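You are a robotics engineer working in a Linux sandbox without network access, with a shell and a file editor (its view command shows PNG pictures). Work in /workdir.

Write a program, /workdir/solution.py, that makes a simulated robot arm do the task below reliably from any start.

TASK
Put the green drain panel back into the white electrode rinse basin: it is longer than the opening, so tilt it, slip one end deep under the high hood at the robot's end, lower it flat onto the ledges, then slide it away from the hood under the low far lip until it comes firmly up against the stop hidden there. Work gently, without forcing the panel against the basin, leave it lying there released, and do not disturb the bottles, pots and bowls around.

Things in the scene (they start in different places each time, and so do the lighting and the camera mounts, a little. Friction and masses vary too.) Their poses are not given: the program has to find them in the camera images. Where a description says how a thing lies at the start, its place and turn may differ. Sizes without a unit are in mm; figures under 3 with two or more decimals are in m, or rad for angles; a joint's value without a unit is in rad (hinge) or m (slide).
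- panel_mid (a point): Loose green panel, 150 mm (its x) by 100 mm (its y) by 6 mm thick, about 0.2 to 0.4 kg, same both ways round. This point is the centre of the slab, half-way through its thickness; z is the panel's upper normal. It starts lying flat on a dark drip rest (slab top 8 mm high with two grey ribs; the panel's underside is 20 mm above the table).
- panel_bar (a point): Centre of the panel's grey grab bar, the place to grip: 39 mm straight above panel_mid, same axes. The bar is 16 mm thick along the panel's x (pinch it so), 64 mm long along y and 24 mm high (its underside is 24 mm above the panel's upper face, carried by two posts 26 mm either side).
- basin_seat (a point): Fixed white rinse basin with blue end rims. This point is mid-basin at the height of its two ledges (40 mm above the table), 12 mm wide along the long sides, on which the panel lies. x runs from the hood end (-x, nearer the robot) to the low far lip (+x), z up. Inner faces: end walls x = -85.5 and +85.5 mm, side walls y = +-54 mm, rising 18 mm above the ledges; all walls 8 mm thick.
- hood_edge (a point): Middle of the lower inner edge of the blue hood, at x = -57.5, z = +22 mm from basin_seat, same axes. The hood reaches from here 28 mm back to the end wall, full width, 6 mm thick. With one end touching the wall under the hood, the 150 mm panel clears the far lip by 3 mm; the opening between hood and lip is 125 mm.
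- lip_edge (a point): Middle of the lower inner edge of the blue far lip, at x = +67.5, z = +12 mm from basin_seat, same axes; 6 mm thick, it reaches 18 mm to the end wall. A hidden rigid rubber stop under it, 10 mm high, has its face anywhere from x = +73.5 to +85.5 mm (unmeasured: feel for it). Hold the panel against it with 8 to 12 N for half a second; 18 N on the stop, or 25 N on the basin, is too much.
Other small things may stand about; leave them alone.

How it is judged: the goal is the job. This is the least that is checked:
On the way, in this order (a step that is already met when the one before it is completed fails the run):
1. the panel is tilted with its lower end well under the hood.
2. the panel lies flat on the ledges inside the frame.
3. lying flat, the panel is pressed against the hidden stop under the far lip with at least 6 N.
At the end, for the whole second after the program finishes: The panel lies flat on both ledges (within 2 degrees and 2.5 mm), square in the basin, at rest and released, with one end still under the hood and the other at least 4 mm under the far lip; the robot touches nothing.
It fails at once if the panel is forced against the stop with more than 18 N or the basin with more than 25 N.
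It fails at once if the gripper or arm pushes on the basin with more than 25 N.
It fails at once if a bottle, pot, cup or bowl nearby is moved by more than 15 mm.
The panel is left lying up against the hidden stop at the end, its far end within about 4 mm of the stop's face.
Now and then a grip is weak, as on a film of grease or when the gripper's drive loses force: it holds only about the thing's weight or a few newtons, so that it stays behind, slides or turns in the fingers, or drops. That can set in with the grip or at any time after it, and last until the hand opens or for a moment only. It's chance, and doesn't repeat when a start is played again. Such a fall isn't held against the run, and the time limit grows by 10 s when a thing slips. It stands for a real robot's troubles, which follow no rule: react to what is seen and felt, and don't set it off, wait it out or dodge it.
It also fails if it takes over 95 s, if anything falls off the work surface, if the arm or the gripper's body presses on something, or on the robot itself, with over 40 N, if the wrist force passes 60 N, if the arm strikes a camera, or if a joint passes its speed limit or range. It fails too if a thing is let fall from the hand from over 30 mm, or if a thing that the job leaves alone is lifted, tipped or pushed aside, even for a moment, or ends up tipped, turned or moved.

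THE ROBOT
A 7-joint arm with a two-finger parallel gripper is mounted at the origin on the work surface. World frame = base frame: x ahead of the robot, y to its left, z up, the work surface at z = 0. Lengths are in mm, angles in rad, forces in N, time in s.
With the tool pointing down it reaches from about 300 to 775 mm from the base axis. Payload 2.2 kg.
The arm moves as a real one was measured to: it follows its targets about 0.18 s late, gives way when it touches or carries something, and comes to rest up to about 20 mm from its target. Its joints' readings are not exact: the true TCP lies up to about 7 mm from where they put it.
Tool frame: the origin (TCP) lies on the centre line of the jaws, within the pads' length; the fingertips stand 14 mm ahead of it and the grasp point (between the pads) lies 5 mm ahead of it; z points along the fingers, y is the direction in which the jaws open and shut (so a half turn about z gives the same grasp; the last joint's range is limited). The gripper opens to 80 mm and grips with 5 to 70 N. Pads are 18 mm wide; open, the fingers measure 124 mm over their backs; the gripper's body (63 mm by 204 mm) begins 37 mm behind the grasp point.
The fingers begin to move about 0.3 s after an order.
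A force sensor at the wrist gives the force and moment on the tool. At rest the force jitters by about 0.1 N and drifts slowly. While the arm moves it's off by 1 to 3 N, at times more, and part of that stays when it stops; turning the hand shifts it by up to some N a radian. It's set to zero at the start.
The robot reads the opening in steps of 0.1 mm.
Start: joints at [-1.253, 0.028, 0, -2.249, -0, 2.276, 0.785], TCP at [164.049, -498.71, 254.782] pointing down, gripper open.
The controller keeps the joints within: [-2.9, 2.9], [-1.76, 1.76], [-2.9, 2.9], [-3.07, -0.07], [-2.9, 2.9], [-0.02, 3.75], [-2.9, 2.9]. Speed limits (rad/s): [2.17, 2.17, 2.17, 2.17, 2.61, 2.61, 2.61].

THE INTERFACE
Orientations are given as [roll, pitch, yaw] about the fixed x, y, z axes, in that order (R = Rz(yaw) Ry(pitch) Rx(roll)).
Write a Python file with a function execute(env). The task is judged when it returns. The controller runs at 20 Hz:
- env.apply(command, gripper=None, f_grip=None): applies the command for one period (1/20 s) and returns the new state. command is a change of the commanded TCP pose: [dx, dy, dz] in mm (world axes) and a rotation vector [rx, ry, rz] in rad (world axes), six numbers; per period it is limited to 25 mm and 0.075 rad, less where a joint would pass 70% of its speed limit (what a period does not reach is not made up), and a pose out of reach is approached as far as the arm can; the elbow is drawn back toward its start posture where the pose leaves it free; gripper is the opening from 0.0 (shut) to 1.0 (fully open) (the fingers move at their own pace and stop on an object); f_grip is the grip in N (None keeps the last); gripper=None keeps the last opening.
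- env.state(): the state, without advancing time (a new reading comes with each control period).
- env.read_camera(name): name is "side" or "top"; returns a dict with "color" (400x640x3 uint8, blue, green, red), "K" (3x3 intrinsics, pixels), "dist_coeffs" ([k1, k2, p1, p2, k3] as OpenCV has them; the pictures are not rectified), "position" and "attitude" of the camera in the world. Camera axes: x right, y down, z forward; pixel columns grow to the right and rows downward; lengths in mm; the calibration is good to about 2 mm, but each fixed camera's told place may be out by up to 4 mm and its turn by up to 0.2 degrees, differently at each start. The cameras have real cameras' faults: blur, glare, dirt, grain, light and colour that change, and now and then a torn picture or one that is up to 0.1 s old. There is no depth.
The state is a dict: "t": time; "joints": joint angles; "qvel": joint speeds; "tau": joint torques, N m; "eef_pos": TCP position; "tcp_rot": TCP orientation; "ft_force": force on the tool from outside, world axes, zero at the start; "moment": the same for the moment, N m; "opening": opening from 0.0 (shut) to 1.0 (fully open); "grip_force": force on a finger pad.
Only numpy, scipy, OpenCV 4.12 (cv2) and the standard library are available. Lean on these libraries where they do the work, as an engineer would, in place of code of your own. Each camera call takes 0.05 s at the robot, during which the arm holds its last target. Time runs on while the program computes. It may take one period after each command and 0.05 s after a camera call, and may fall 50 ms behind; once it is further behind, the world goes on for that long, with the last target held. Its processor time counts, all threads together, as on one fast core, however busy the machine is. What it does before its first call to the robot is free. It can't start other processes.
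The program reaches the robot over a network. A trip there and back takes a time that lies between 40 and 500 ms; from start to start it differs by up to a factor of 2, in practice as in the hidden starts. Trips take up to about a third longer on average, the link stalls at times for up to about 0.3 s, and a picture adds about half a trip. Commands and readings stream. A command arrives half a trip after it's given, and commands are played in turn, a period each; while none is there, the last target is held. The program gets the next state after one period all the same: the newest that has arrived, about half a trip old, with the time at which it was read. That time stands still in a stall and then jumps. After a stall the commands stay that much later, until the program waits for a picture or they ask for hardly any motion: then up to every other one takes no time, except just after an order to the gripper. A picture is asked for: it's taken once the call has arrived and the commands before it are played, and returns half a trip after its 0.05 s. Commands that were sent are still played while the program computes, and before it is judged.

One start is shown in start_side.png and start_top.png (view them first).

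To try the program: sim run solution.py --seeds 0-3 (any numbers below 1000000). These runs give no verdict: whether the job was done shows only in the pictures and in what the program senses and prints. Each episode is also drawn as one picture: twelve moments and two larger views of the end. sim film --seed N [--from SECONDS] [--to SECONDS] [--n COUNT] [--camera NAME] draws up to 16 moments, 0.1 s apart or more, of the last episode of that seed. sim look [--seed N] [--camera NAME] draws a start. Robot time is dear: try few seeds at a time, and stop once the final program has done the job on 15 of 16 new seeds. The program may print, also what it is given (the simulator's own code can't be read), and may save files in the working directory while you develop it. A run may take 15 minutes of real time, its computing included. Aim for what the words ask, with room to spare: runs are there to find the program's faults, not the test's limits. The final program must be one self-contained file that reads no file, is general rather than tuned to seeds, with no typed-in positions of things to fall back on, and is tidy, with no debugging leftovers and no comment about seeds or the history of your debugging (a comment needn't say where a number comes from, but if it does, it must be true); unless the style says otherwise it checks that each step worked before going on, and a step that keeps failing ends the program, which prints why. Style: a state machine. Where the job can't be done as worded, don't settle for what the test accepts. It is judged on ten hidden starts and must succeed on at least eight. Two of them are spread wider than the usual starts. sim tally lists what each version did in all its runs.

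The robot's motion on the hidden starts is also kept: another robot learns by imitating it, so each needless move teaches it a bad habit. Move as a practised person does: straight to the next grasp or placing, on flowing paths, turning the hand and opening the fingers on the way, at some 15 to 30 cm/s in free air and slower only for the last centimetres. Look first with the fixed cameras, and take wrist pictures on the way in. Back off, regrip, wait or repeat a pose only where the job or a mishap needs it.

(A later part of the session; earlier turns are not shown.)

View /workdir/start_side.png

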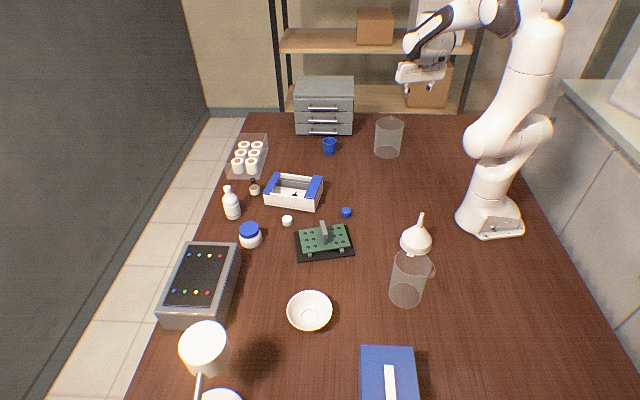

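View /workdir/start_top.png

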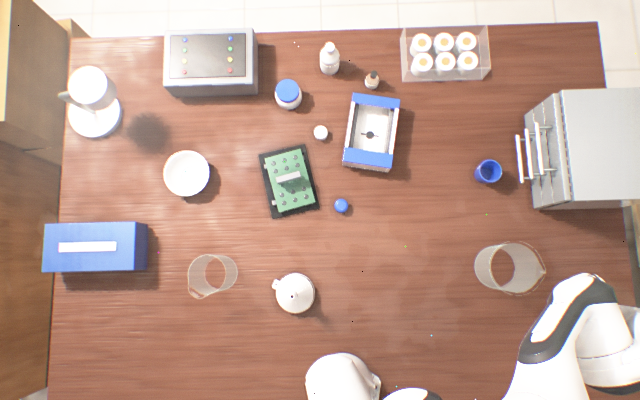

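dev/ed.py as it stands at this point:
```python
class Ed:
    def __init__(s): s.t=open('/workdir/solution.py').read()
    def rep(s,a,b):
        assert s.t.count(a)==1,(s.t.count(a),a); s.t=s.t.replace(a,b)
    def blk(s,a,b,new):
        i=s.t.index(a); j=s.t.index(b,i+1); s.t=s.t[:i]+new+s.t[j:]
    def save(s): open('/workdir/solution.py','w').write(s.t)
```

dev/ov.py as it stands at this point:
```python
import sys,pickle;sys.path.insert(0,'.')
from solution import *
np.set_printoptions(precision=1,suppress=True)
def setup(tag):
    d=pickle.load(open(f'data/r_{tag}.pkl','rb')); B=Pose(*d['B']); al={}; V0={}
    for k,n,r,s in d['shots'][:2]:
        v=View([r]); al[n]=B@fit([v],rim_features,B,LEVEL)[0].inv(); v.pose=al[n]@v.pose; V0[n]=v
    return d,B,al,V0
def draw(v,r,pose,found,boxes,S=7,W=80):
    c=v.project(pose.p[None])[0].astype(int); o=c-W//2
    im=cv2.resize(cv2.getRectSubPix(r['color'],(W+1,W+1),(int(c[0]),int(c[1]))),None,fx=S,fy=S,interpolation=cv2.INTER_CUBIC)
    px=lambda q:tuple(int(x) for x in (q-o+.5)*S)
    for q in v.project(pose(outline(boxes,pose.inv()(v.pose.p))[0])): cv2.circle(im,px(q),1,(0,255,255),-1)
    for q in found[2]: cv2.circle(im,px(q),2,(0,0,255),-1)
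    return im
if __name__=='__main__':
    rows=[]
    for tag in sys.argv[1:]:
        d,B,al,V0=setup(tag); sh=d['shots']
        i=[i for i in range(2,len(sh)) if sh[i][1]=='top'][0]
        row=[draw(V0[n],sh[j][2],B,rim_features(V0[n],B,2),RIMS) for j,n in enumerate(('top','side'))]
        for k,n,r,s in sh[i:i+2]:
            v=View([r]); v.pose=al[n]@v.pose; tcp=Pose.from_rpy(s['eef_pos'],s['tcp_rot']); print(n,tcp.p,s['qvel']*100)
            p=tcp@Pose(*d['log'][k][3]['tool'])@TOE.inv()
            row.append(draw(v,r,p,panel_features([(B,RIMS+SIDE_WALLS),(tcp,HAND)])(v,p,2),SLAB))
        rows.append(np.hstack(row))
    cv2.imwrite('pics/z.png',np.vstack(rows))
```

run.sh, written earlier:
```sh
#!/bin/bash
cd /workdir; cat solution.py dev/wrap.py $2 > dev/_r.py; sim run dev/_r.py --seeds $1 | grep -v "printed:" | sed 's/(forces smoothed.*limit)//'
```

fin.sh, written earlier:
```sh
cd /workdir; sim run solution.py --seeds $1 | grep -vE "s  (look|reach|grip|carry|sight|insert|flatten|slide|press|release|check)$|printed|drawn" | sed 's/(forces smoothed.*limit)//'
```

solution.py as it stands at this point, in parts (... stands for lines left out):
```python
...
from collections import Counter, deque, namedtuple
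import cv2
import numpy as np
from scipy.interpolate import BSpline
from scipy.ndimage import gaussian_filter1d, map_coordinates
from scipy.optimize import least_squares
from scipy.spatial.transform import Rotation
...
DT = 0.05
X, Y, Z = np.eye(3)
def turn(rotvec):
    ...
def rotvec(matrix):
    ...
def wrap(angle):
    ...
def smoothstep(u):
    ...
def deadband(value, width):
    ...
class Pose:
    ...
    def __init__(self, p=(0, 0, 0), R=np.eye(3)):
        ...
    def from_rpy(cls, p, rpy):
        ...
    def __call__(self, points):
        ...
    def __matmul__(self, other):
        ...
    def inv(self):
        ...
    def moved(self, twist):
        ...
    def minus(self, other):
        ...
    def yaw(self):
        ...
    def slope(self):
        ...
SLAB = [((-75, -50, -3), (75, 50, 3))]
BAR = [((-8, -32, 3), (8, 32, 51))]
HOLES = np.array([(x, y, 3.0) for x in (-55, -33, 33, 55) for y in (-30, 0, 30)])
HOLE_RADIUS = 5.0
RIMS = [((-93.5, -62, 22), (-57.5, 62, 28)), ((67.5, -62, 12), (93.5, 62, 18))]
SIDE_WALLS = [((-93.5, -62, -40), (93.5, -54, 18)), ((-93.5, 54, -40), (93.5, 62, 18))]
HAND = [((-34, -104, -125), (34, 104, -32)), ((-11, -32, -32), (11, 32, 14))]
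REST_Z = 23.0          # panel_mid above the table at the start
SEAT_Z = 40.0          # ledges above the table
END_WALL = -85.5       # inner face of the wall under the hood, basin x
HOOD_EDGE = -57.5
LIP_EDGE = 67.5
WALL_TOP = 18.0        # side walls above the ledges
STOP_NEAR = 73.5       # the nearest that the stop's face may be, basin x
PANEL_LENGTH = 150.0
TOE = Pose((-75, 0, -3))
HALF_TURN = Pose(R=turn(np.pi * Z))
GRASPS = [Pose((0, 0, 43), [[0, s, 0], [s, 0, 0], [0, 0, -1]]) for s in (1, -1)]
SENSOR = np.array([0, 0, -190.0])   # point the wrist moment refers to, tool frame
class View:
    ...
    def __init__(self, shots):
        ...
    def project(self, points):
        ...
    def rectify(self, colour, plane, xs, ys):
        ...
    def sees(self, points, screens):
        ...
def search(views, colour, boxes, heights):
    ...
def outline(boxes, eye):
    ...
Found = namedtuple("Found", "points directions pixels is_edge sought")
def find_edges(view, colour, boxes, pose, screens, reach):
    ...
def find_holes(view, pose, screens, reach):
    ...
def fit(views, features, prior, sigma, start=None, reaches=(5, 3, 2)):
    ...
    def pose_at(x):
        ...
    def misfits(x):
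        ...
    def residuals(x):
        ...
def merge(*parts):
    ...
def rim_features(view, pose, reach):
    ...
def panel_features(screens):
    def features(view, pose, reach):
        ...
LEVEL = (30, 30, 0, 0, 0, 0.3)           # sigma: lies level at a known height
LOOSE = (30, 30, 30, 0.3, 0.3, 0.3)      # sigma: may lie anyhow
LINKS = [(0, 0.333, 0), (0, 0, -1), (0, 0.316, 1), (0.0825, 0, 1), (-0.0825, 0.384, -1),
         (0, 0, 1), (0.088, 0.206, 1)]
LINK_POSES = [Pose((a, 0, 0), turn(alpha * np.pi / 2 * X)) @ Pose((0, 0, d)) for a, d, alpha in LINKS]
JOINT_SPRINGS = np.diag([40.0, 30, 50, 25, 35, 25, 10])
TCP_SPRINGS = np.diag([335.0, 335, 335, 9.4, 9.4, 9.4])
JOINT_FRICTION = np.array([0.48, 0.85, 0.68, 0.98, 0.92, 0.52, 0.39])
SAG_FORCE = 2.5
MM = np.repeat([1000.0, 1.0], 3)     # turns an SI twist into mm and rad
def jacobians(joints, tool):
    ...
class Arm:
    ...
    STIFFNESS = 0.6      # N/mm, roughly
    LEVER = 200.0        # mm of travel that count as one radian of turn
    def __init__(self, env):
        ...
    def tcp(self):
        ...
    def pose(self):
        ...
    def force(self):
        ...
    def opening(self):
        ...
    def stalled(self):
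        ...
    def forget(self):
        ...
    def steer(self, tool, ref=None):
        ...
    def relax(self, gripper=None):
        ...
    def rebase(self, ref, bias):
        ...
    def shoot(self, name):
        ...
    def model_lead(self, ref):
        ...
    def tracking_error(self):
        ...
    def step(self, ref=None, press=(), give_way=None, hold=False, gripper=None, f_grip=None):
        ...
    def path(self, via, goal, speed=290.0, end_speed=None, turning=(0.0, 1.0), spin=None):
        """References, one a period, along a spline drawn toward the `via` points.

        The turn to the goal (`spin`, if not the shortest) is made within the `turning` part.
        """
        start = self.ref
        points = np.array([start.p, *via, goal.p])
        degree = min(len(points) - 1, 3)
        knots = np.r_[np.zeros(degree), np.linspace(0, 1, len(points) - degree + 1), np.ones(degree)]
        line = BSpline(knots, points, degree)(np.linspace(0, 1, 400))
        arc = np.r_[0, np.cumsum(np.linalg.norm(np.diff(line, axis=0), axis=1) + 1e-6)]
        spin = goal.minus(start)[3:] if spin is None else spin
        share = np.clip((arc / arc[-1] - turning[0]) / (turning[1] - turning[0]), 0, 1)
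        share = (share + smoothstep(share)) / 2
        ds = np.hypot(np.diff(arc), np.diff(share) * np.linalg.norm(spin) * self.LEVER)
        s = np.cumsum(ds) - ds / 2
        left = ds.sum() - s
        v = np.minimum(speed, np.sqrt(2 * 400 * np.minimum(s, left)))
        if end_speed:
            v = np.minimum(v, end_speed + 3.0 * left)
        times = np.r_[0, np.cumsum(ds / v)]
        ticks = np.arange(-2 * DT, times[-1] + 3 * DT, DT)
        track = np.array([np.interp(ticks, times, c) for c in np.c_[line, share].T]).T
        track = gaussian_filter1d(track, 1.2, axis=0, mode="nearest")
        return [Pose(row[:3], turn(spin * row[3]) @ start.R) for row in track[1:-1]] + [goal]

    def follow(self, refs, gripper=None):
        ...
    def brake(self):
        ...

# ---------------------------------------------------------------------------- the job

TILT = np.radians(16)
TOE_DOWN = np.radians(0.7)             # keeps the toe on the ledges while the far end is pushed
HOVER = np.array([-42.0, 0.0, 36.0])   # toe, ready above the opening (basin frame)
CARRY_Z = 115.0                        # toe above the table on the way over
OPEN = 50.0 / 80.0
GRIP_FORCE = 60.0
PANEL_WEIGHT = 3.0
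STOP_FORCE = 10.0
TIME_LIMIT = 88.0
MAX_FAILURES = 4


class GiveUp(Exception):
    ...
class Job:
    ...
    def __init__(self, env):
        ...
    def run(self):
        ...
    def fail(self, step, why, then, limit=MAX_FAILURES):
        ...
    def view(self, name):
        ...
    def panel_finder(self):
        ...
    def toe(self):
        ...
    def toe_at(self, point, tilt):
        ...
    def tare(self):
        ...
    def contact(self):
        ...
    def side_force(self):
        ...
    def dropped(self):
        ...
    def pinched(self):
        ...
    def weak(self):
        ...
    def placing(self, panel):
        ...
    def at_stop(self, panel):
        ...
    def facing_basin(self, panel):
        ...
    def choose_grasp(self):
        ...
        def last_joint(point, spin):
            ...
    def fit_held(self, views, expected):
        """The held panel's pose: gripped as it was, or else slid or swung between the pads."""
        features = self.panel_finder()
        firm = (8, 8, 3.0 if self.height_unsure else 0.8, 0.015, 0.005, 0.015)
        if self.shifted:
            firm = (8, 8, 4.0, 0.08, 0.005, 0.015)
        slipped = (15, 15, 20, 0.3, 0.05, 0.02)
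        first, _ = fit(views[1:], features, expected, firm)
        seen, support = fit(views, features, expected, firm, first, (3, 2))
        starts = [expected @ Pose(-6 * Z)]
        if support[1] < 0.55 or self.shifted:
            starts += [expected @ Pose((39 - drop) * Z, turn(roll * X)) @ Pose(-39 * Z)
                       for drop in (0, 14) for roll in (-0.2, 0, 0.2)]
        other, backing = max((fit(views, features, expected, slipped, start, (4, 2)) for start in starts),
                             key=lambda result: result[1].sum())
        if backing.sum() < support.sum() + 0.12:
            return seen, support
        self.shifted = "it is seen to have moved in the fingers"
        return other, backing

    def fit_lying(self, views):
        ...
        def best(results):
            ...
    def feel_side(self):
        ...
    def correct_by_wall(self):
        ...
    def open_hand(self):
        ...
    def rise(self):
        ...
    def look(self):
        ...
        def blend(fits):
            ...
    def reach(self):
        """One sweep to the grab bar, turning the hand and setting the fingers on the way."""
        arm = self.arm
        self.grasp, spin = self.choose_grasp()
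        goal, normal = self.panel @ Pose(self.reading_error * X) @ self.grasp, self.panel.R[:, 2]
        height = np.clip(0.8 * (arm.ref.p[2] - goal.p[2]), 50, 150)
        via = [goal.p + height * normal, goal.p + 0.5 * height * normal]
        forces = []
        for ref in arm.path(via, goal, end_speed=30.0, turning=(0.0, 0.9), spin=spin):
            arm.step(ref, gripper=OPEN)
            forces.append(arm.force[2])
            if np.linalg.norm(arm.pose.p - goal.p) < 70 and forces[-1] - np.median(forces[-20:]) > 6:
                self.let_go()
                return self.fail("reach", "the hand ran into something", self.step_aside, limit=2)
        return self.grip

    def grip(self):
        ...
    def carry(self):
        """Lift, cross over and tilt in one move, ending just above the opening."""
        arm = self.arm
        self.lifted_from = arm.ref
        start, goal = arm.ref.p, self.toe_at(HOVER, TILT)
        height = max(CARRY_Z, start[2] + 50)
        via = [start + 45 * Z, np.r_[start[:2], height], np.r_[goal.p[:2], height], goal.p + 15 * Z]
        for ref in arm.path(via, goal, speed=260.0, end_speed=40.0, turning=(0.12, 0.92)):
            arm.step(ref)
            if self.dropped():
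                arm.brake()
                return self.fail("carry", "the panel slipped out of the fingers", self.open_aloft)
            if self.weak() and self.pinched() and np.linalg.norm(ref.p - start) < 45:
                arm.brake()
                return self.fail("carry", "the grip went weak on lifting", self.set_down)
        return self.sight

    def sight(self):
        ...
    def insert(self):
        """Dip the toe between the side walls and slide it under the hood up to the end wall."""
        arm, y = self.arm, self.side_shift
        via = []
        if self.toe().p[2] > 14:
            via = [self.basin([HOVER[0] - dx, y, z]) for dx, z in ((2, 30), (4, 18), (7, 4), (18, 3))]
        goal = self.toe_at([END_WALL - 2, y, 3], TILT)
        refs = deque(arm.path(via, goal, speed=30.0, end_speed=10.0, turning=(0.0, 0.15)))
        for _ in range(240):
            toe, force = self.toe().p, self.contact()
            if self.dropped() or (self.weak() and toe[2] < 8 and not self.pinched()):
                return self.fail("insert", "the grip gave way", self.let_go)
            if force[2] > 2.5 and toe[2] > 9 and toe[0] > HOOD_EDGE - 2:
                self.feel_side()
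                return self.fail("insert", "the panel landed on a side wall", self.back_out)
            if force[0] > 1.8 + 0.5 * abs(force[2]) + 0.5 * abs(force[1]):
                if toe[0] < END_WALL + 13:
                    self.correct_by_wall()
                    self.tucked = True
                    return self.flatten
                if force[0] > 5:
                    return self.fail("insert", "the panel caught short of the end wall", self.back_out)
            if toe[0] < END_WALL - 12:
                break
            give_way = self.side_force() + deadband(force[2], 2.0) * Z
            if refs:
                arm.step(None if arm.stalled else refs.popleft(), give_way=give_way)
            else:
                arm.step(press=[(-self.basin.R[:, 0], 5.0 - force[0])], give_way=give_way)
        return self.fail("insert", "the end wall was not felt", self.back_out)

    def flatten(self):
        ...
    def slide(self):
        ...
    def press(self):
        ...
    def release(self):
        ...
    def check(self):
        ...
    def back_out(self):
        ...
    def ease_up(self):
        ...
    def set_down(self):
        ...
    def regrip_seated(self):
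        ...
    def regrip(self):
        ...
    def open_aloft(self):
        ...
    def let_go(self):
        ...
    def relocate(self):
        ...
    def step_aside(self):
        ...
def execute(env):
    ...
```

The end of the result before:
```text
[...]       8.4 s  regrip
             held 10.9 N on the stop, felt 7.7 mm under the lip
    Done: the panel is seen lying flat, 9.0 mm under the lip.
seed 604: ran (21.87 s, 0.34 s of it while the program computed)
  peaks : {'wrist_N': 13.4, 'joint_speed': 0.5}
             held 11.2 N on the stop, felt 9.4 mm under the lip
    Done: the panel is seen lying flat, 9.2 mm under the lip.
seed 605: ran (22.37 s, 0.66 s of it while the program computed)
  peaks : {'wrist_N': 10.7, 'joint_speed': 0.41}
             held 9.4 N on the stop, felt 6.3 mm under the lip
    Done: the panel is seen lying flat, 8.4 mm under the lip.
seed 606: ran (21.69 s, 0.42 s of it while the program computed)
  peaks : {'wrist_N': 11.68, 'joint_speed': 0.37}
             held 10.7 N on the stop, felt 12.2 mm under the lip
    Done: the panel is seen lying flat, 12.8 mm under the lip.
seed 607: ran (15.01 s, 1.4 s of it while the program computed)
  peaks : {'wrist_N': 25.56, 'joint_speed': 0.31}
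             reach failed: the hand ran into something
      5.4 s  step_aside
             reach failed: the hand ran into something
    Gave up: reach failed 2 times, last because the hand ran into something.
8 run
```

```bash
cd /workdir; sim tally | tail -1; cp $(ls -t pics/film_*_607.png | head -1) pics/f607.png; sim film --seed 607 --from 3 --to 5 --n 6 --camera side
```

View /workdir/pics/f607.png

```text
version 21, solution.py as it stands: 8 runs, on seeds 600-607; peak wrist force 26 N, highest fall 0 mm, largest shift of a thing to be left alone 0 mm
picture: /workdir/pics/part_3_607.png
```

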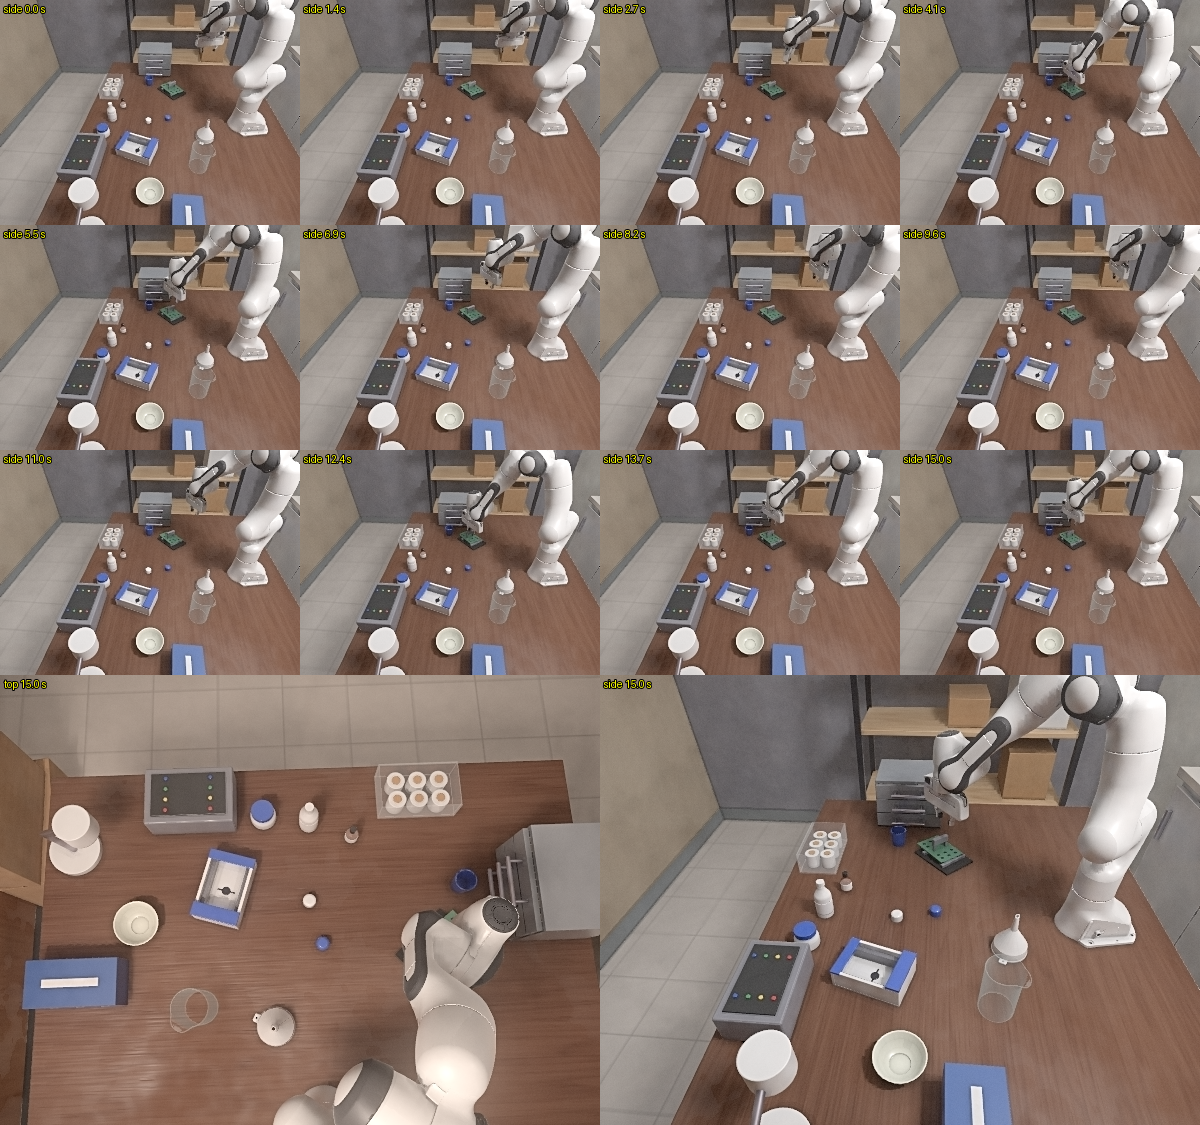

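```bash
cd /workdir; cat > dev/first.py <<'E'
Job.step_aside=lambda self:None
Job.grip=lambda self:None
E
dev/run.sh 607-607 dev/first.py | tee /tmp/o.txt; tag=$(grep LOG /tmp/o.txt | awk '{print $2}'); python3 - $tag <<'E'
import sys;sys.path[:0]=['dev','.']
from solution import *
import pickle
np.set_printoptions(precision=1,suppress=True,linewidth=170)
d=pickle.load(open(f'data/r_{sys.argv[1]}.pkl','rb'))
for l in d['log'][36:74:2]:
    s=l[2]; print(round(s['t'],2),s['eef_pos'],np.degrees(s['tcp_rot']),'ref',l[3]['ref'][0],round(np.degrees(Pose(*l[3]['ref']).yaw),1),s['ft_force'],s['moment'],s['joints'][6].round(2))
a=cv2.imread('pics/part_3_607.png'); print(a.shape)
H,W=a.shape[0]//2,a.shape[1]//3
cv2.imwrite('pics/z.png',cv2.resize(a,None,fx=1.6,fy=1.6,interpolation=cv2.INTER_CUBIC))
E
```

View /workdir/pics/z.png

```text
seed 607: ran (6.93 s, 0.26 s of it while the program computed)
  peaks : {'wrist_N': 17.57, 'joint_speed': 0.31}
      0.0 s  look
      0.7 s  reach
             reach failed: the hand ran into something
      5.3 s  <lambda>
    Done: the panel is seen lying flat, 1.4 mm under the lip.
    LOG 2769_539 lag 9 [587. 244.  40.] -17
seed 607 drawn, picture: /workdir/pics/film_95_607.png
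1 run
2.77 [ 316.  -385.9  215.4] [179.5   0.3 -12.9] ref [ 372.9 -349.2  177.6] 16.6 [ 0.7  0.2 -0. ] [ 0.   0.  -0.1] 0.14
2.87 [ 327.3 -377.9  209.4] [179.5   0.3  -7. ] ref [ 384.6 -340.8  164.2] 22.7 [ 1.3  1.5 -0.3] [ 0.   0.  -0.1] 0.07
2.99 [ 342.5 -366.6  199.2] [179.6   0.4   1. ] ref [ 394.6 -333.7  148.2] 28.3 [1.3 1.8 0.8] [ 0.   0.  -0.1] -0.03
3.07 [ 351.3 -359.7  192.5] [179.6   0.4   5.7] ref [ 401.6 -328.8  130.8] 32.9 [0.9 1.2 0.2] [ 0.   0.  -0.1] -0.08
3.17 [ 362.9 -350.3  182.8] [179.5   0.5  12. ] ref [ 405.4 -326.   114.5] 36.2 [1.2 1.5 1.1] [ 0.   0.  -0.1] -0.15
3.27 [ 374.5 -340.3  170.8] [179.5   0.5  18.4] ref [ 407.2 -324.7  100.6] 37.7 [0.9 2.2 0.7] [ 0.   0.  -0.1] -0.22
3.35 [ 381.8 -333.8  161.2] [179.4   0.6  22.8] ref [ 407.9 -324.2   89.2] 38.0 [1.1 2.  1. ] [ 0.   0.  -0.1] -0.27
3.5 [ 393.2 -322.9  137.9] [179.4   0.7  30.5] ref [ 408.2 -324.    80.6] 38.0 [1.5 2.2 0.2] [ 0.  -0.  -0.1] -0.35
3.59 [ 397.7 -318.4  122.4] [179.5   0.6  34. ] ref [ 408.3 -324.    74.2] 38.0 [1.6 1.8 0.2] [ 0.1  0.  -0.1] -0.39
3.67 [ 400.  -316.4  110.7] [179.6   0.5  36. ] ref [ 408.3 -324.    69.6] 38.0 [ 1.3  1.9 -0.6] [ 0.  -0.  -0.1] -0.41
3.74 [ 401.2 -315.8  100.2] [179.7   0.4  37. ] ref [ 408.3 -324.    66.8] 38.0 [0.8 2.  0.2] [ 0.   0.  -0.1] -0.42
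3.9 [ 404.5 -318.8   90.3] [179.    0.2  37.4] ref [ 408.3 -324.    66. ] 38.0 [-1.3  3.9 11. ] [ 0.2  0.3 -0.1] -0.42
3.99 [ 405.7 -319.9   90.1] [178.7   0.3  37.4] ref [ 404.5 -318.8   90.3] 37.4 [-1.6  4.2 13.1] [ 0.2  0.4 -0.1] -0.42
4.08 [ 406.5 -320.6   89.9] [178.4   0.4  37.5] ref [ 404.5 -318.8   90.3] 37.4 [-1.8  4.6 14.8] [ 0.3  0.4 -0.1] -0.42
4.16 [ 407.3 -321.3   89.8] [178.2   0.4  37.5] ref [ 404.5 -318.8   90.3] 37.4 [-2.2  5.3 15.8] [ 0.3  0.4 -0.1] -0.42
4.3 [ 408.9 -322.8   89.7] [178.    0.4  37.5] ref [ 404.5 -318.8   90.4] 37.4 [-1.8  5.  15.8] [ 0.3  0.4 -0.1] -0.42
4.4 [ 409.2 -323.2   89.8] [178.    0.4  37.5] ref [ 404.5 -318.8   91.7] 37.4 [-1.8  4.5 13.9] [ 0.2  0.3 -0.1] -0.42
4.48 [ 409.3 -323.2   89.9] [178.    0.3  37.4] ref [ 404.5 -318.7   96.1] 37.4 [-1.8  3.8  9.5] [ 0.1  0.4 -0.1] -0.42
4.58 [ 409.4 -323.1   90.1] [178.    0.2  37.2] ref [ 404.4 -318.6  104.5] 37.4 [-0.6  2.3  5.1] [-0.1  0.2 -0.1] -0.42
(600, 1200, 3)
```

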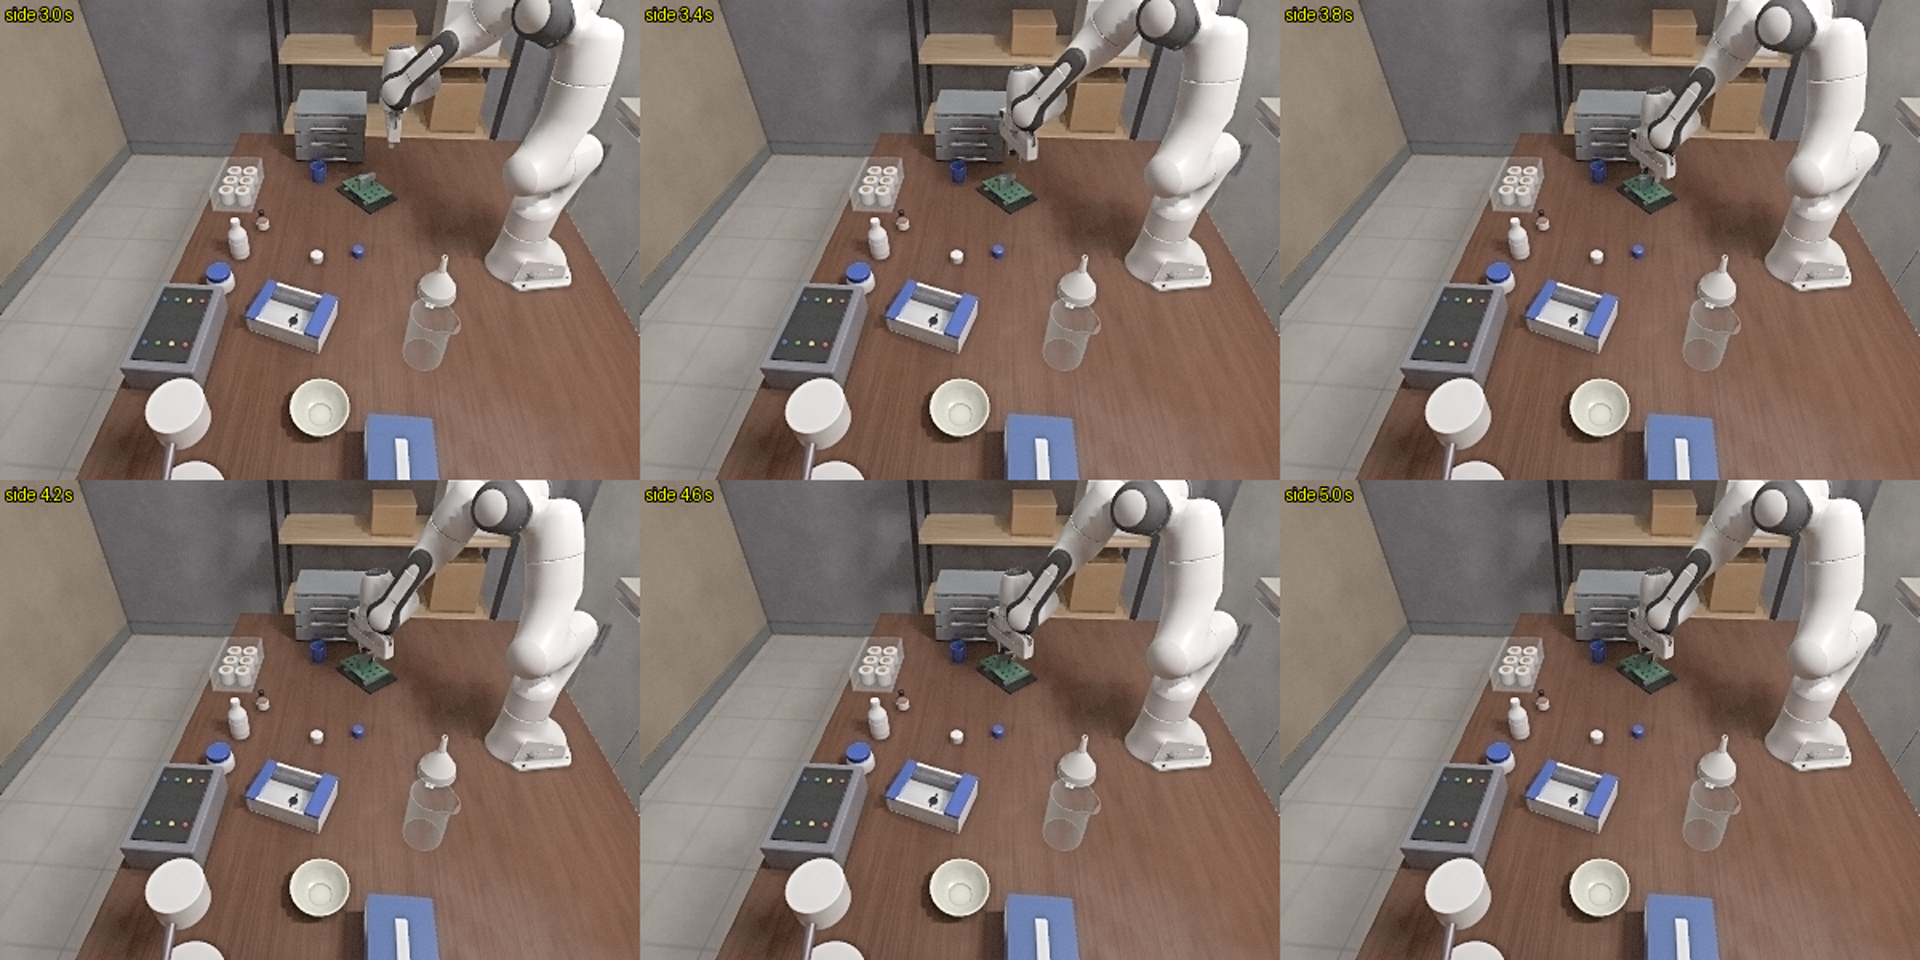

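```bash
cd /workdir; cat > dev/t7.py <<'E'
import sys,glob,pickle,os;sys.path[:0]=['dev','.']
from solution import *
o=[]
for fn in sorted(glob.glob('data/r_2*.pkl'),key=os.path.getmtime)[-int(sys.argv[1]):]:
    L=pickle.load(open(fn,'rb'))['log']; z=np.array([l[3]['ref'][0][2] for l in L]); g=Pose(*L[np.argmax(z<66.2)][3]['ref'])
    s=next((l[2] for l in L if l[2]['eef_pos'][2]<92),None); o.append(g.inv()(s['eef_pos'])[:2].round(1).tolist())
print('tracking error (along bar, across jaws) as the tips pass the bar top:',o)
E
python3 dev/t7.py 20; python3 - <<'E'
import sys,re;sys.path.insert(0,'dev')
from ed import Ed
e=Ed()
e.rep("v = np.minimum(v, end_speed + 3.0 * left)","v = np.minimum(v, end_speed + 2.2 * left)")
e.rep("OPEN = 50.0 / 80.0\n","OPEN = 50.0 / 80.0\nWIDE = 74.0 / 80.0                     # for coming down over the bar\n")
e.rep('''        forces = []
        for ref in arm.path(via, goal, end_speed=30.0, turning=(0.0, 0.9), spin=spin):
            arm.step(ref, gripper=OPEN)
''','''        wide = WIDE if self.placing(self.panel) == "outside" else (WIDE + OPEN) / 2
        forces = []
        for ref in arm.path(via, goal, end_speed=35.0, turning=(0.0, 0.82), spin=spin):
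            arm.step(ref, gripper=wide if np.linalg.norm(ref.p - goal.p) > 10 else OPEN)
''')
e.rep("goal.p + 0.5 * height * normal]","goal.p + 0.65 * height * normal]")
e.rep("speed=260.0, end_speed=40.0","speed=260.0, end_speed=55.0")
e.rep("speed=30.0, end_speed=10.0","speed=30.0, end_speed=12.0")
e.save()
E
dev/run.sh 607-607 | grep -vE "drawn"; python3 dev/t7.py 1
```

```text
tracking error (along bar, across jaws) as the tips pass the bar top: [[1.2, -4.8], [1.3, -4.3], [1.8, -3.9], [4.1, -3.3], [-0.5, -4.0], [8.2, -4.4], [4.2, -3.1], [-2.3, 4.1], [-2.1, 6.0], [3.2, -3.4], [-1.9, 8.9], [8.9, -5.9], [1.1, -4.1], [4.5, -0.0], [-2.6, 3.4], [5.2, -9.4], [3.4, -1.4], [-0.3, -10.3]]
seed 607: ran (24.92 s, 0.38 s of it while the program computed)
  peaks : {'wrist_N': 11.85, 'joint_speed': 0.33}
      0.0 s  look
      0.7 s  reach
      4.1 s  grip
      5.1 s  carry
      8.5 s  sight
      9.7 s  insert
     13.0 s  flatten
             the panel may sit askew: it is seen to have moved in the fingers
     15.1 s  regrip_seated
     15.1 s  regrip
     16.4 s  grip
     18.0 s  slide
     20.2 s  press
             held 10.6 N on the stop, felt 15.7 mm under the lip
     21.2 s  release
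     23.0 s  check
    Done: the panel is seen lying flat, 15.8 mm under the lip.
    LOG 2769_539 lag 9 [587. 244.  40.] -17
1 run
tracking error (along bar, across jaws) as the tips pass the bar top: [[-0.5, -9.6]]
```

```bash
cd /workdir; cat > dev/t8.py <<'E'
import sys,glob,os;sys.path.insert(0,'dev')
from ov import *
for fn in sorted(glob.glob('data/r_*.pkl'),key=os.path.getmtime):
    d,B,al,V0=setup(fn[7:-4]); sh=d['shots']; L=d['log']
    I=[i for i in range(2,len(sh)) if sh[i][1]=='top' and sh[i][0]>0 and .17<sh[i+1][3]['opening']<.22]
    if not I: continue
    i=I[0]; V=[];T=[]
    for k,n,r,s in sh[i:i+2]:
        v=View([r]); v.pose=al[n]@v.pose; V.append(v); T.append(Pose.from_rpy(s['eef_pos'],s['tcp_rot']))
    tcp=T[1]; V[0].pose=tcp@T[0].inv()@V[0].pose; exp=tcp@Pose(*L[k-1][3]['tool'])@TOE.inv(); ft=panel_features([(B,RIMS+SIDE_WALLS),(tcp,HAND)])
    sg=(8,8,.8,.015,.005,.015); a,_=fit(V[1:],ft,exp,sg); b,su=fit(V,ft,exp,sg,a,(3,2))
    c,s2=fit(V,ft,exp,(15,15,20,.3,.05,.02),exp@Pose(-6*Z),(4,2))
    print(fn[7:-4].ljust(10),'firm',(b.p-exp.p)@B.R,su*100,'loose-firm',(c.p-b.p)@B.R,np.degrees(rotvec(exp.R.T@c.R)),'gain %.2f'%(s2.sum()-su.sum()),'grip %.0f'%min(l[2]['grip_force'] for l in L[k-40:k]))
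E
python3 dev/t8.py
```

```text
2555_291   firm [-4.2  1.   0.1] [44.2 85.5] loose-firm [0.  0.1 0. ] [ 0.2 -0.6 -0. ] gain 0.01 grip 60
2951_234   firm [-6.  -0.3 -0.7] [46.3 97.5] loose-firm [ 1.  -0.4 -3.7] [ 3.7  0.6 -0. ] gain 0.06 grip 60
2662_363   firm [-1.2  5.6  0. ] [ 50. 100.] loose-firm [ 0.  -0.   0.1] [-0.2 -0.6  0.4] gain 0.02 grip 60
2652_300   firm [-5.1 -5.5 -0.3] [50.  89.5] loose-firm [ 0.3  0.1 -0.9] [ 2.   1.5 -0.1] gain 0.00 grip 60
P2582_374  firm [-5.6  6.2 -0.4] [15.8 99.1] loose-firm [-0.3 -2.1 -1.7] [-0.1 -0.1  0. ] gain -0.02 grip 60
P2671_499  firm [-5.3 -7.4 -0.2] [50.9 98.6] loose-firm [-0.1  0.2  0.5] [-1.1  2.2 -0.8] gain 0.01 grip 60
P2951_234  firm [-6.  -0.3 -0.7] [46.3 97.5] loose-firm [ 1.  -0.4 -3.7] [ 3.7  0.6 -0. ] gain 0.06 grip 60
P2555_291  firm [-4.2  1.   0.1] [44.2 85.5] loose-firm [0.  0.1 0. ] [ 0.2 -0.6 -0. ] gain 0.01 grip 60
P2662_363  firm [-1.2  5.6  0. ] [ 50. 100.] loose-firm [ 0.  -0.   0.1] [-0.2 -0.6  0.4] gain 0.02 grip 60
P2652_300  firm [-5.1 -5.5 -0.3] [50.  89.5] loose-firm [ 0.3  0.1 -0.9] [ 2.   1.5 -0.1] gain 0.00 grip 60
2732_276   firm [-4.  -3.3 -0.4] [ 53.6 100. ] loose-firm [-0.1 -0.9  0.1] [-3.2  0.7 -0.3] gain 0.00 grip 60
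2588_246   firm [-6.2 -7.1 -0.6] [50.9 82.5] loose-firm [ 0.9  0.9 -4.9] [ 4.9  0.5 -0.9] gain -0.03 grip 60
D2         firm [-0.5 -3.4 -0.2] [ 47.2 100. ] loose-firm [ 0.  -0.7  0. ] [-2.2  1.  -0. ] gain 0.00 grip 60
D0         firm [-4.  -3.3 -0.4] [ 53.6 100. ] loose-firm [-0.1 -0.9  0.1] [-3.2  0.7 -0.3] gain 0.00 grip 60
2842_168   firm [-5.9 -1.5 -0. ] [ 61.8 100. ] loose-firm [-0.1 -0.3  0.8] [-2.3  0.2 -0.2] gain 0.00 grip 60
2732_306   firm [-4.9 -1.1  0. ] [67.6 80.3] loose-firm [0. 0. 0.] [-1.  -0.1 -0.2] gain 0.00 grip 60
2663_196   firm [-1.6  1.3 -0.5] [52.8 97.8] loose-firm [ 0.5 -0.4 -2.6] [ 2.8  1.4 -0.2] gain 0.02 grip 60
2784_285   firm [-3.8  5.7 -0.5] [58.5 90.5] loose-firm [-0.3 -0.5 -2.5] [ 4.3 -0.1  0.3] gain 0.09 grip 40
2704_391   firm [-3.1 -5.4 -0.8] [58.5 95.1] loose-firm [ 0.2 -0.7 -4.1] [ 2.3  1.8 -0.6] gain 0.03 grip 60
2897_188   firm [-5.   3.5 -0. ] [33.3 58.1] loose-firm [ 0.1 -0.1 -0.3] [ 1.4 -0.3  0.3] gain 0.02 grip 60
2671_499   firm [-5.4 -7.3 -0.1] [51.8 98.6] loose-firm [-0.3  0.3  0.8] [-0.9  2.3 -0.7] gain 0.02 grip 60
2707_509   firm [-1.7  1.5 -0.4] [44.4 89.7] loose-firm [ 0.1 -0.8 -0.9] [-0.5  0.   0.3] gain 0.00 grip 60
S513       firm [-1.7  1.5 -0.4] [44.4 89.7] loose-firm [ 0.1 -0.8 -0.9] [-0.5  0.   0.3] gain 0.00 grip 60
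2811_384   firm [-4.4 -1.4 -0.2] [ 55.6 100. ] loose-firm [-0.1 -0.6  0.3] [-2.6  0.5 -0.2] gain 0.00 grip 60
2678_554   firm [ 0.2 -1.3 -0.1] [ 47.2 100. ] loose-firm [-0.3 -1.   0.9] [-4.3 -0.3 -0.2] gain 0.03 grip 60
2769_539   firm [-7.5 -1.  -1. ] [36.5 97.5] loose-firm [ 1.2 -0.5 -3.9] [ 2.9  1.4 -0.2] gain 0.14 grip 60
```

```bash
cd /workdir; python3 - <<'E'
import sys,re;sys.path.insert(0,'dev')
from ed import Ed
e=Ed()
e.rep("support.sum() + 0.12:","support.sum() + (0.12 if self.shifted else 0.25):")
e.save()
E
md5sum solution.py; bash dev/fin.sh 700-707
```

```text
186e7dcd5281abaa62314bd8f8fbd73c  solution.py
seed 700: ran (22.95 s, 0.42 s of it while the program computed)
  peaks : {'wrist_N': 10.39, 'joint_speed': 0.5}
             held 9.1 N on the stop, felt 12.8 mm under the lip
    Done: the panel is seen lying flat, 13.8 mm under the lip.
seed 701: ran (24.63 s, 0.44 s of it while the program computed)
  peaks : {'wrist_N': 10.64, 'joint_speed': 0.37}
             held 9.4 N on the stop, felt 9.8 mm under the lip
    Done: the panel is seen lying flat, 11.8 mm under the lip.
seed 702: ran (21.02 s, 0.42 s of it while the program computed)
  peaks : {'wrist_N': 12.88, 'joint_speed': 0.39}
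             held 10.3 N on the stop, felt 16.8 mm under the lip
    Done: the panel is seen lying flat, 16.3 mm under the lip.
seed 703: ran (22.97 s, 0.41 s of it while the program computed)
  peaks : {'wrist_N': 11.25, 'joint_speed': 0.36}
             held 9.6 N on the stop, felt 17.2 mm under the lip
    Done: the panel is seen lying flat, 17.5 mm under the lip.
seed 704: ran (26.92 s, 0.7 s of it while the program computed)
  peaks : {'wrist_N': 9.78, 'joint_speed': 0.45}
             the panel may sit askew: the grip went weak
     17.2 s  regrip_seated
     17.2 s  regrip
             held 9.1 N on the stop, felt 12.8 mm under the lip
    Done: the panel is seen lying flat, 12.5 mm under the lip.
seed 705: ran (22.51 s, 0.39 s of it while the program computed)
  peaks : {'wrist_N': 12.03, 'joint_speed': 0.32}
             held 10.2 N on the stop, felt 7.4 mm under the lip
    Done: the panel is seen lying flat, 7.0 mm under the lip.
seed 706: ran (23.83 s, 0.42 s of it while the program computed)
  peaks : {'wrist_N': 13.2, 'joint_speed': 0.38}
             held 10.3 N on the stop, felt 6.4 mm under the lip
    Done: the panel is seen lying flat, 6.6 mm under the lip.
seed 707: ran (26.47 s, 0.55 s of it while the program computed)
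  peaks : {'wrist_N': 11.74, 'joint_speed': 0.34}
             held 10.7 N on the stop, felt 9.4 mm under the lip
             check failed: the panel is not seen lying against the stop
     21.7 s  step_aside
    Done: the panel is seen lying flat, 9.9 mm under the lip.
8 run
```

```bash
cd /workdir; bash dev/fin.sh 708-715; python3 -c "
import cv2,glob,numpy as np
T=[]
for s in range(700,716):
    a=cv2.imread(glob.glob(f'pics/film_*_{s}.png')[0]); t=a[675:,600:][130:400,130:450].copy(); cv2.putText(t,str(s),(4,16),0,.6,(0,255,255),2); T.append(t)
cv2.imwrite('pics/end0.png',cv2.resize(np.vstack([np.hstack(T[i:i+4]) for i in range(0,16,4)]),None,fx=1.5,fy=1.5))
"; sim tally | cut -c1-190; md5sum solution.py; grep -nE "DBG|seed|open\(|^import|^from" solution.py; wc -l solution.py
```

View /workdir/pics/end0.png

```text
seed 708: ran (27.07 s, 0.42 s of it while the program computed)
  peaks : {'wrist_N': 14.05, 'joint_speed': 0.42}
             held 9.7 N on the stop, felt 15.7 mm under the lip
    Done: the panel is seen lying flat, 18.7 mm under the lip.
seed 709: ran (24.19 s, 0.62 s of it while the program computed)
  peaks : {'wrist_N': 11.05, 'joint_speed': 0.34}
             the panel may sit askew: the grip went weak
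     15.3 s  regrip_seated
     15.3 s  regrip
             held 9.9 N on the stop, felt 12.2 mm under the lip
    Done: the panel is seen lying flat, 11.7 mm under the lip.
seed 710: ran (25.64 s, 0.95 s of it while the program computed)
  peaks : {'wrist_N': 12.31, 'joint_speed': 0.31}
             held 11.0 N on the stop, felt 11.5 mm under the lip
    Done: the panel is seen lying flat, 11.1 mm under the lip.
seed 711: ran (20.54 s, 0.46 s of it while the program computed)
  peaks : {'wrist_N': 12.22, 'joint_speed': 0.46}
             held 11.0 N on the stop, felt 11.3 mm under the lip
    Done: the panel is seen lying flat, 11.4 mm under the lip.
seed 712: ran (23.26 s, 0.41 s of it while the program computed)
  peaks : {'wrist_N': 12.0, 'joint_speed': 0.36}
             held 11.2 N on the stop, felt 13.8 mm under the lip
    Done: the panel is seen lying flat, 13.6 mm under the lip.
seed 713: ran (23.22 s, 0.4 s of it while the program computed)
  peaks : {'wrist_N': 11.85, 'joint_speed': 0.32}
             held 10.7 N on the stop, felt 7.4 mm under the lip
    Done: the panel is seen lying flat, 8.9 mm under the lip.
seed 714: ran (24.52 s, 0.49 s of it while the program computed)
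  peaks : {'wrist_N': 10.7, 'joint_speed': 0.31}
             held 9.2 N on the stop, felt 10.8 mm under the lip
    Done: the panel is seen lying flat, 11.4 mm under the lip.
seed 715: ran (23.62 s, 0.4 s of it while the program computed)
  peaks : {'wrist_N': 11.93, 'joint_speed': 0.35}
             held 10.7 N on the stop, felt 12.6 mm under the lip
    Done: the panel is seen lying flat, 12.0 mm under the lip.
8 run
versions 1-12: 53 runs
version 13, solution.py: 8 runs, on seeds 400-407; peak wrist force 14 N, highest fall 0 mm, largest shift of a thing to be left alone 0 mm
version 14, dev/_r.py: 1 runs, on seeds 405; peak wrist force 12 N, highest fall 0 mm, largest shift of a thing to be left alone 0 mm
version 15, dev/_r.py: 2 runs, on seeds 5,405; peak wrist force 11 N, highest fall 0 mm, largest shift of a thing to be left alone 0 mm
version 16, solution.py: 16 runs, on seeds 500-515; peak wrist force 51 N, highest fall 11 mm, largest shift of a thing to be left alone 0 mm
version 17, dev/_r.py: 1 runs, on seeds 513; peak wrist force 12 N, highest fall 0 mm, largest shift of a thing to be left alone 0 mm
version 18, solution.py: 1 runs, on seeds 513; peak wrist force 11 N, highest fall 0 mm, largest shift of a thing to be left alone 0 mm
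version 19, dev/_r.py: 2 runs, on seeds 2-3; peak wrist force 29 N, highest fall 70 mm, largest shift of a thing to be left alone 39 mm
version 20, dev/_r.py: 2 runs, on seeds 2-3; peak wrist force 14 N, highest fall 47 mm, largest shift of a thing to be left alone 0 mm
version 21, solution.py: 8 runs, on seeds 600-607; peak wrist force 26 N, highest fall 0 mm, largest shift of a thing to be left alone 0 mm
version 22, dev/_r.py: 1 runs, on seeds 607; peak wrist force 18 N, highest fall 0 mm, largest shift of a thing to be left alone 0 mm
version 23, dev/_r.py: 1 runs, on seeds 607; peak wrist force 12 N, highest fall 0 mm, largest shift of a thing to be left alone 0 mm
version 24, solution.py as it stands: 16 runs, on seeds 700-715; peak wrist force 14 N, highest fall 0 mm, largest shift of a thing to be left alone 0 mm
186e7dcd5281abaa62314bd8f8fbd73c  solution.py
13:from collections import Counter, deque, namedtuple
15:import cv2
16:import numpy as np
17:from scipy.interpolate import BSpline
18:from scipy.ndimage import gaussian_filter1d, map_coordinates
19:from scipy.optimize import least_squares
20:from scipy.spatial.transform import Rotation
1054 solution.py
```

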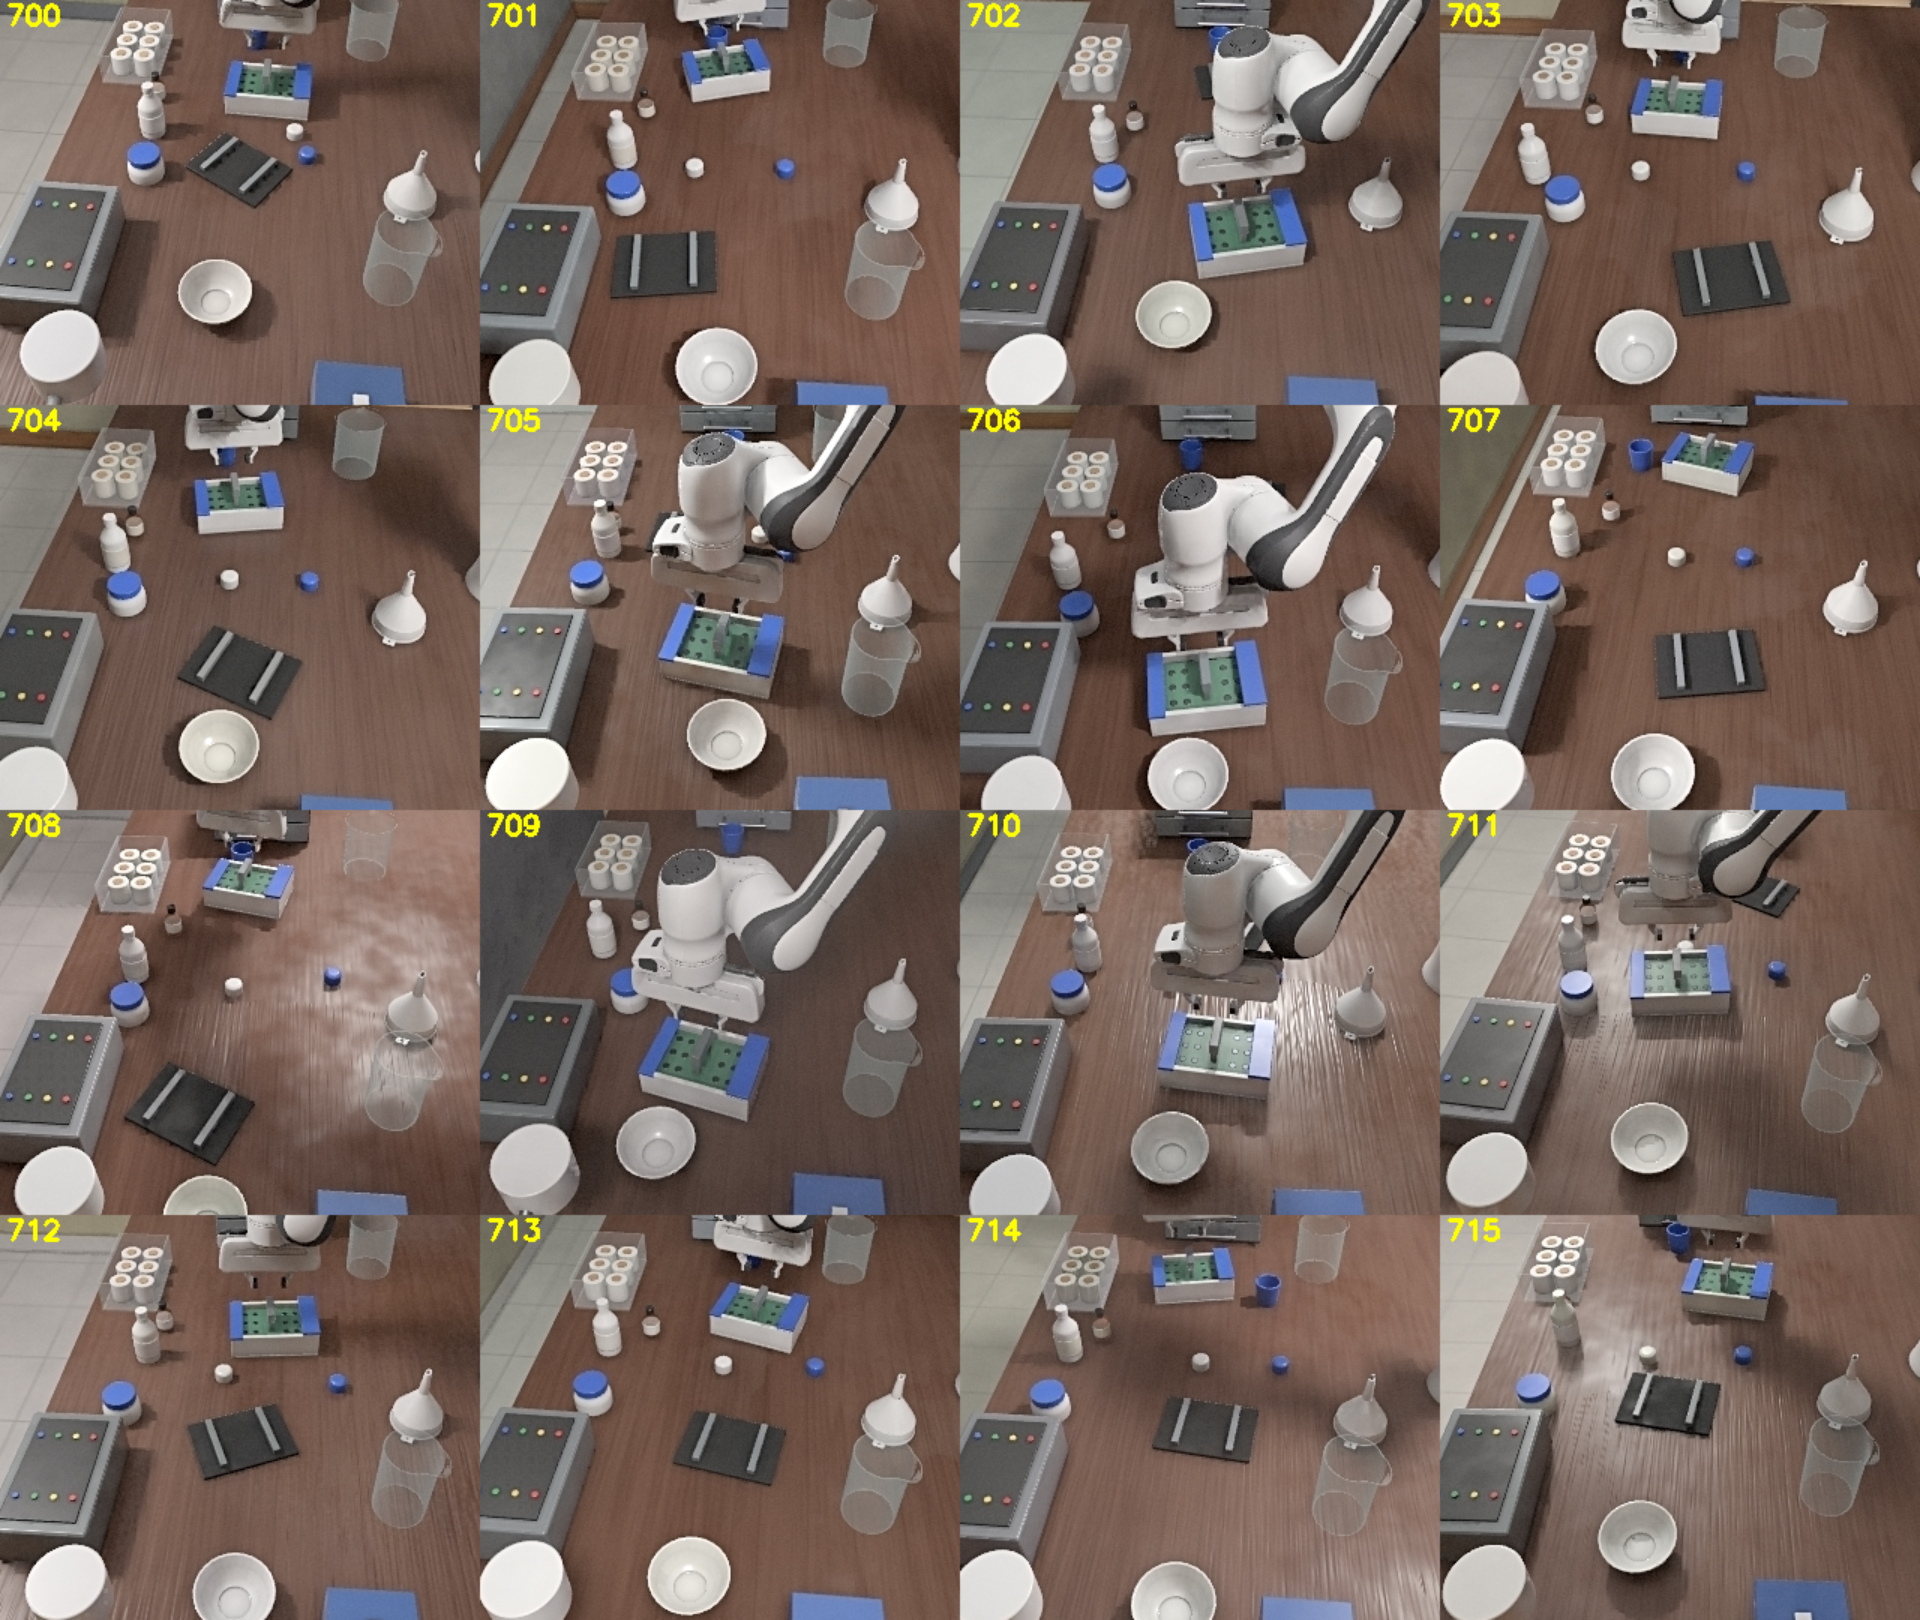

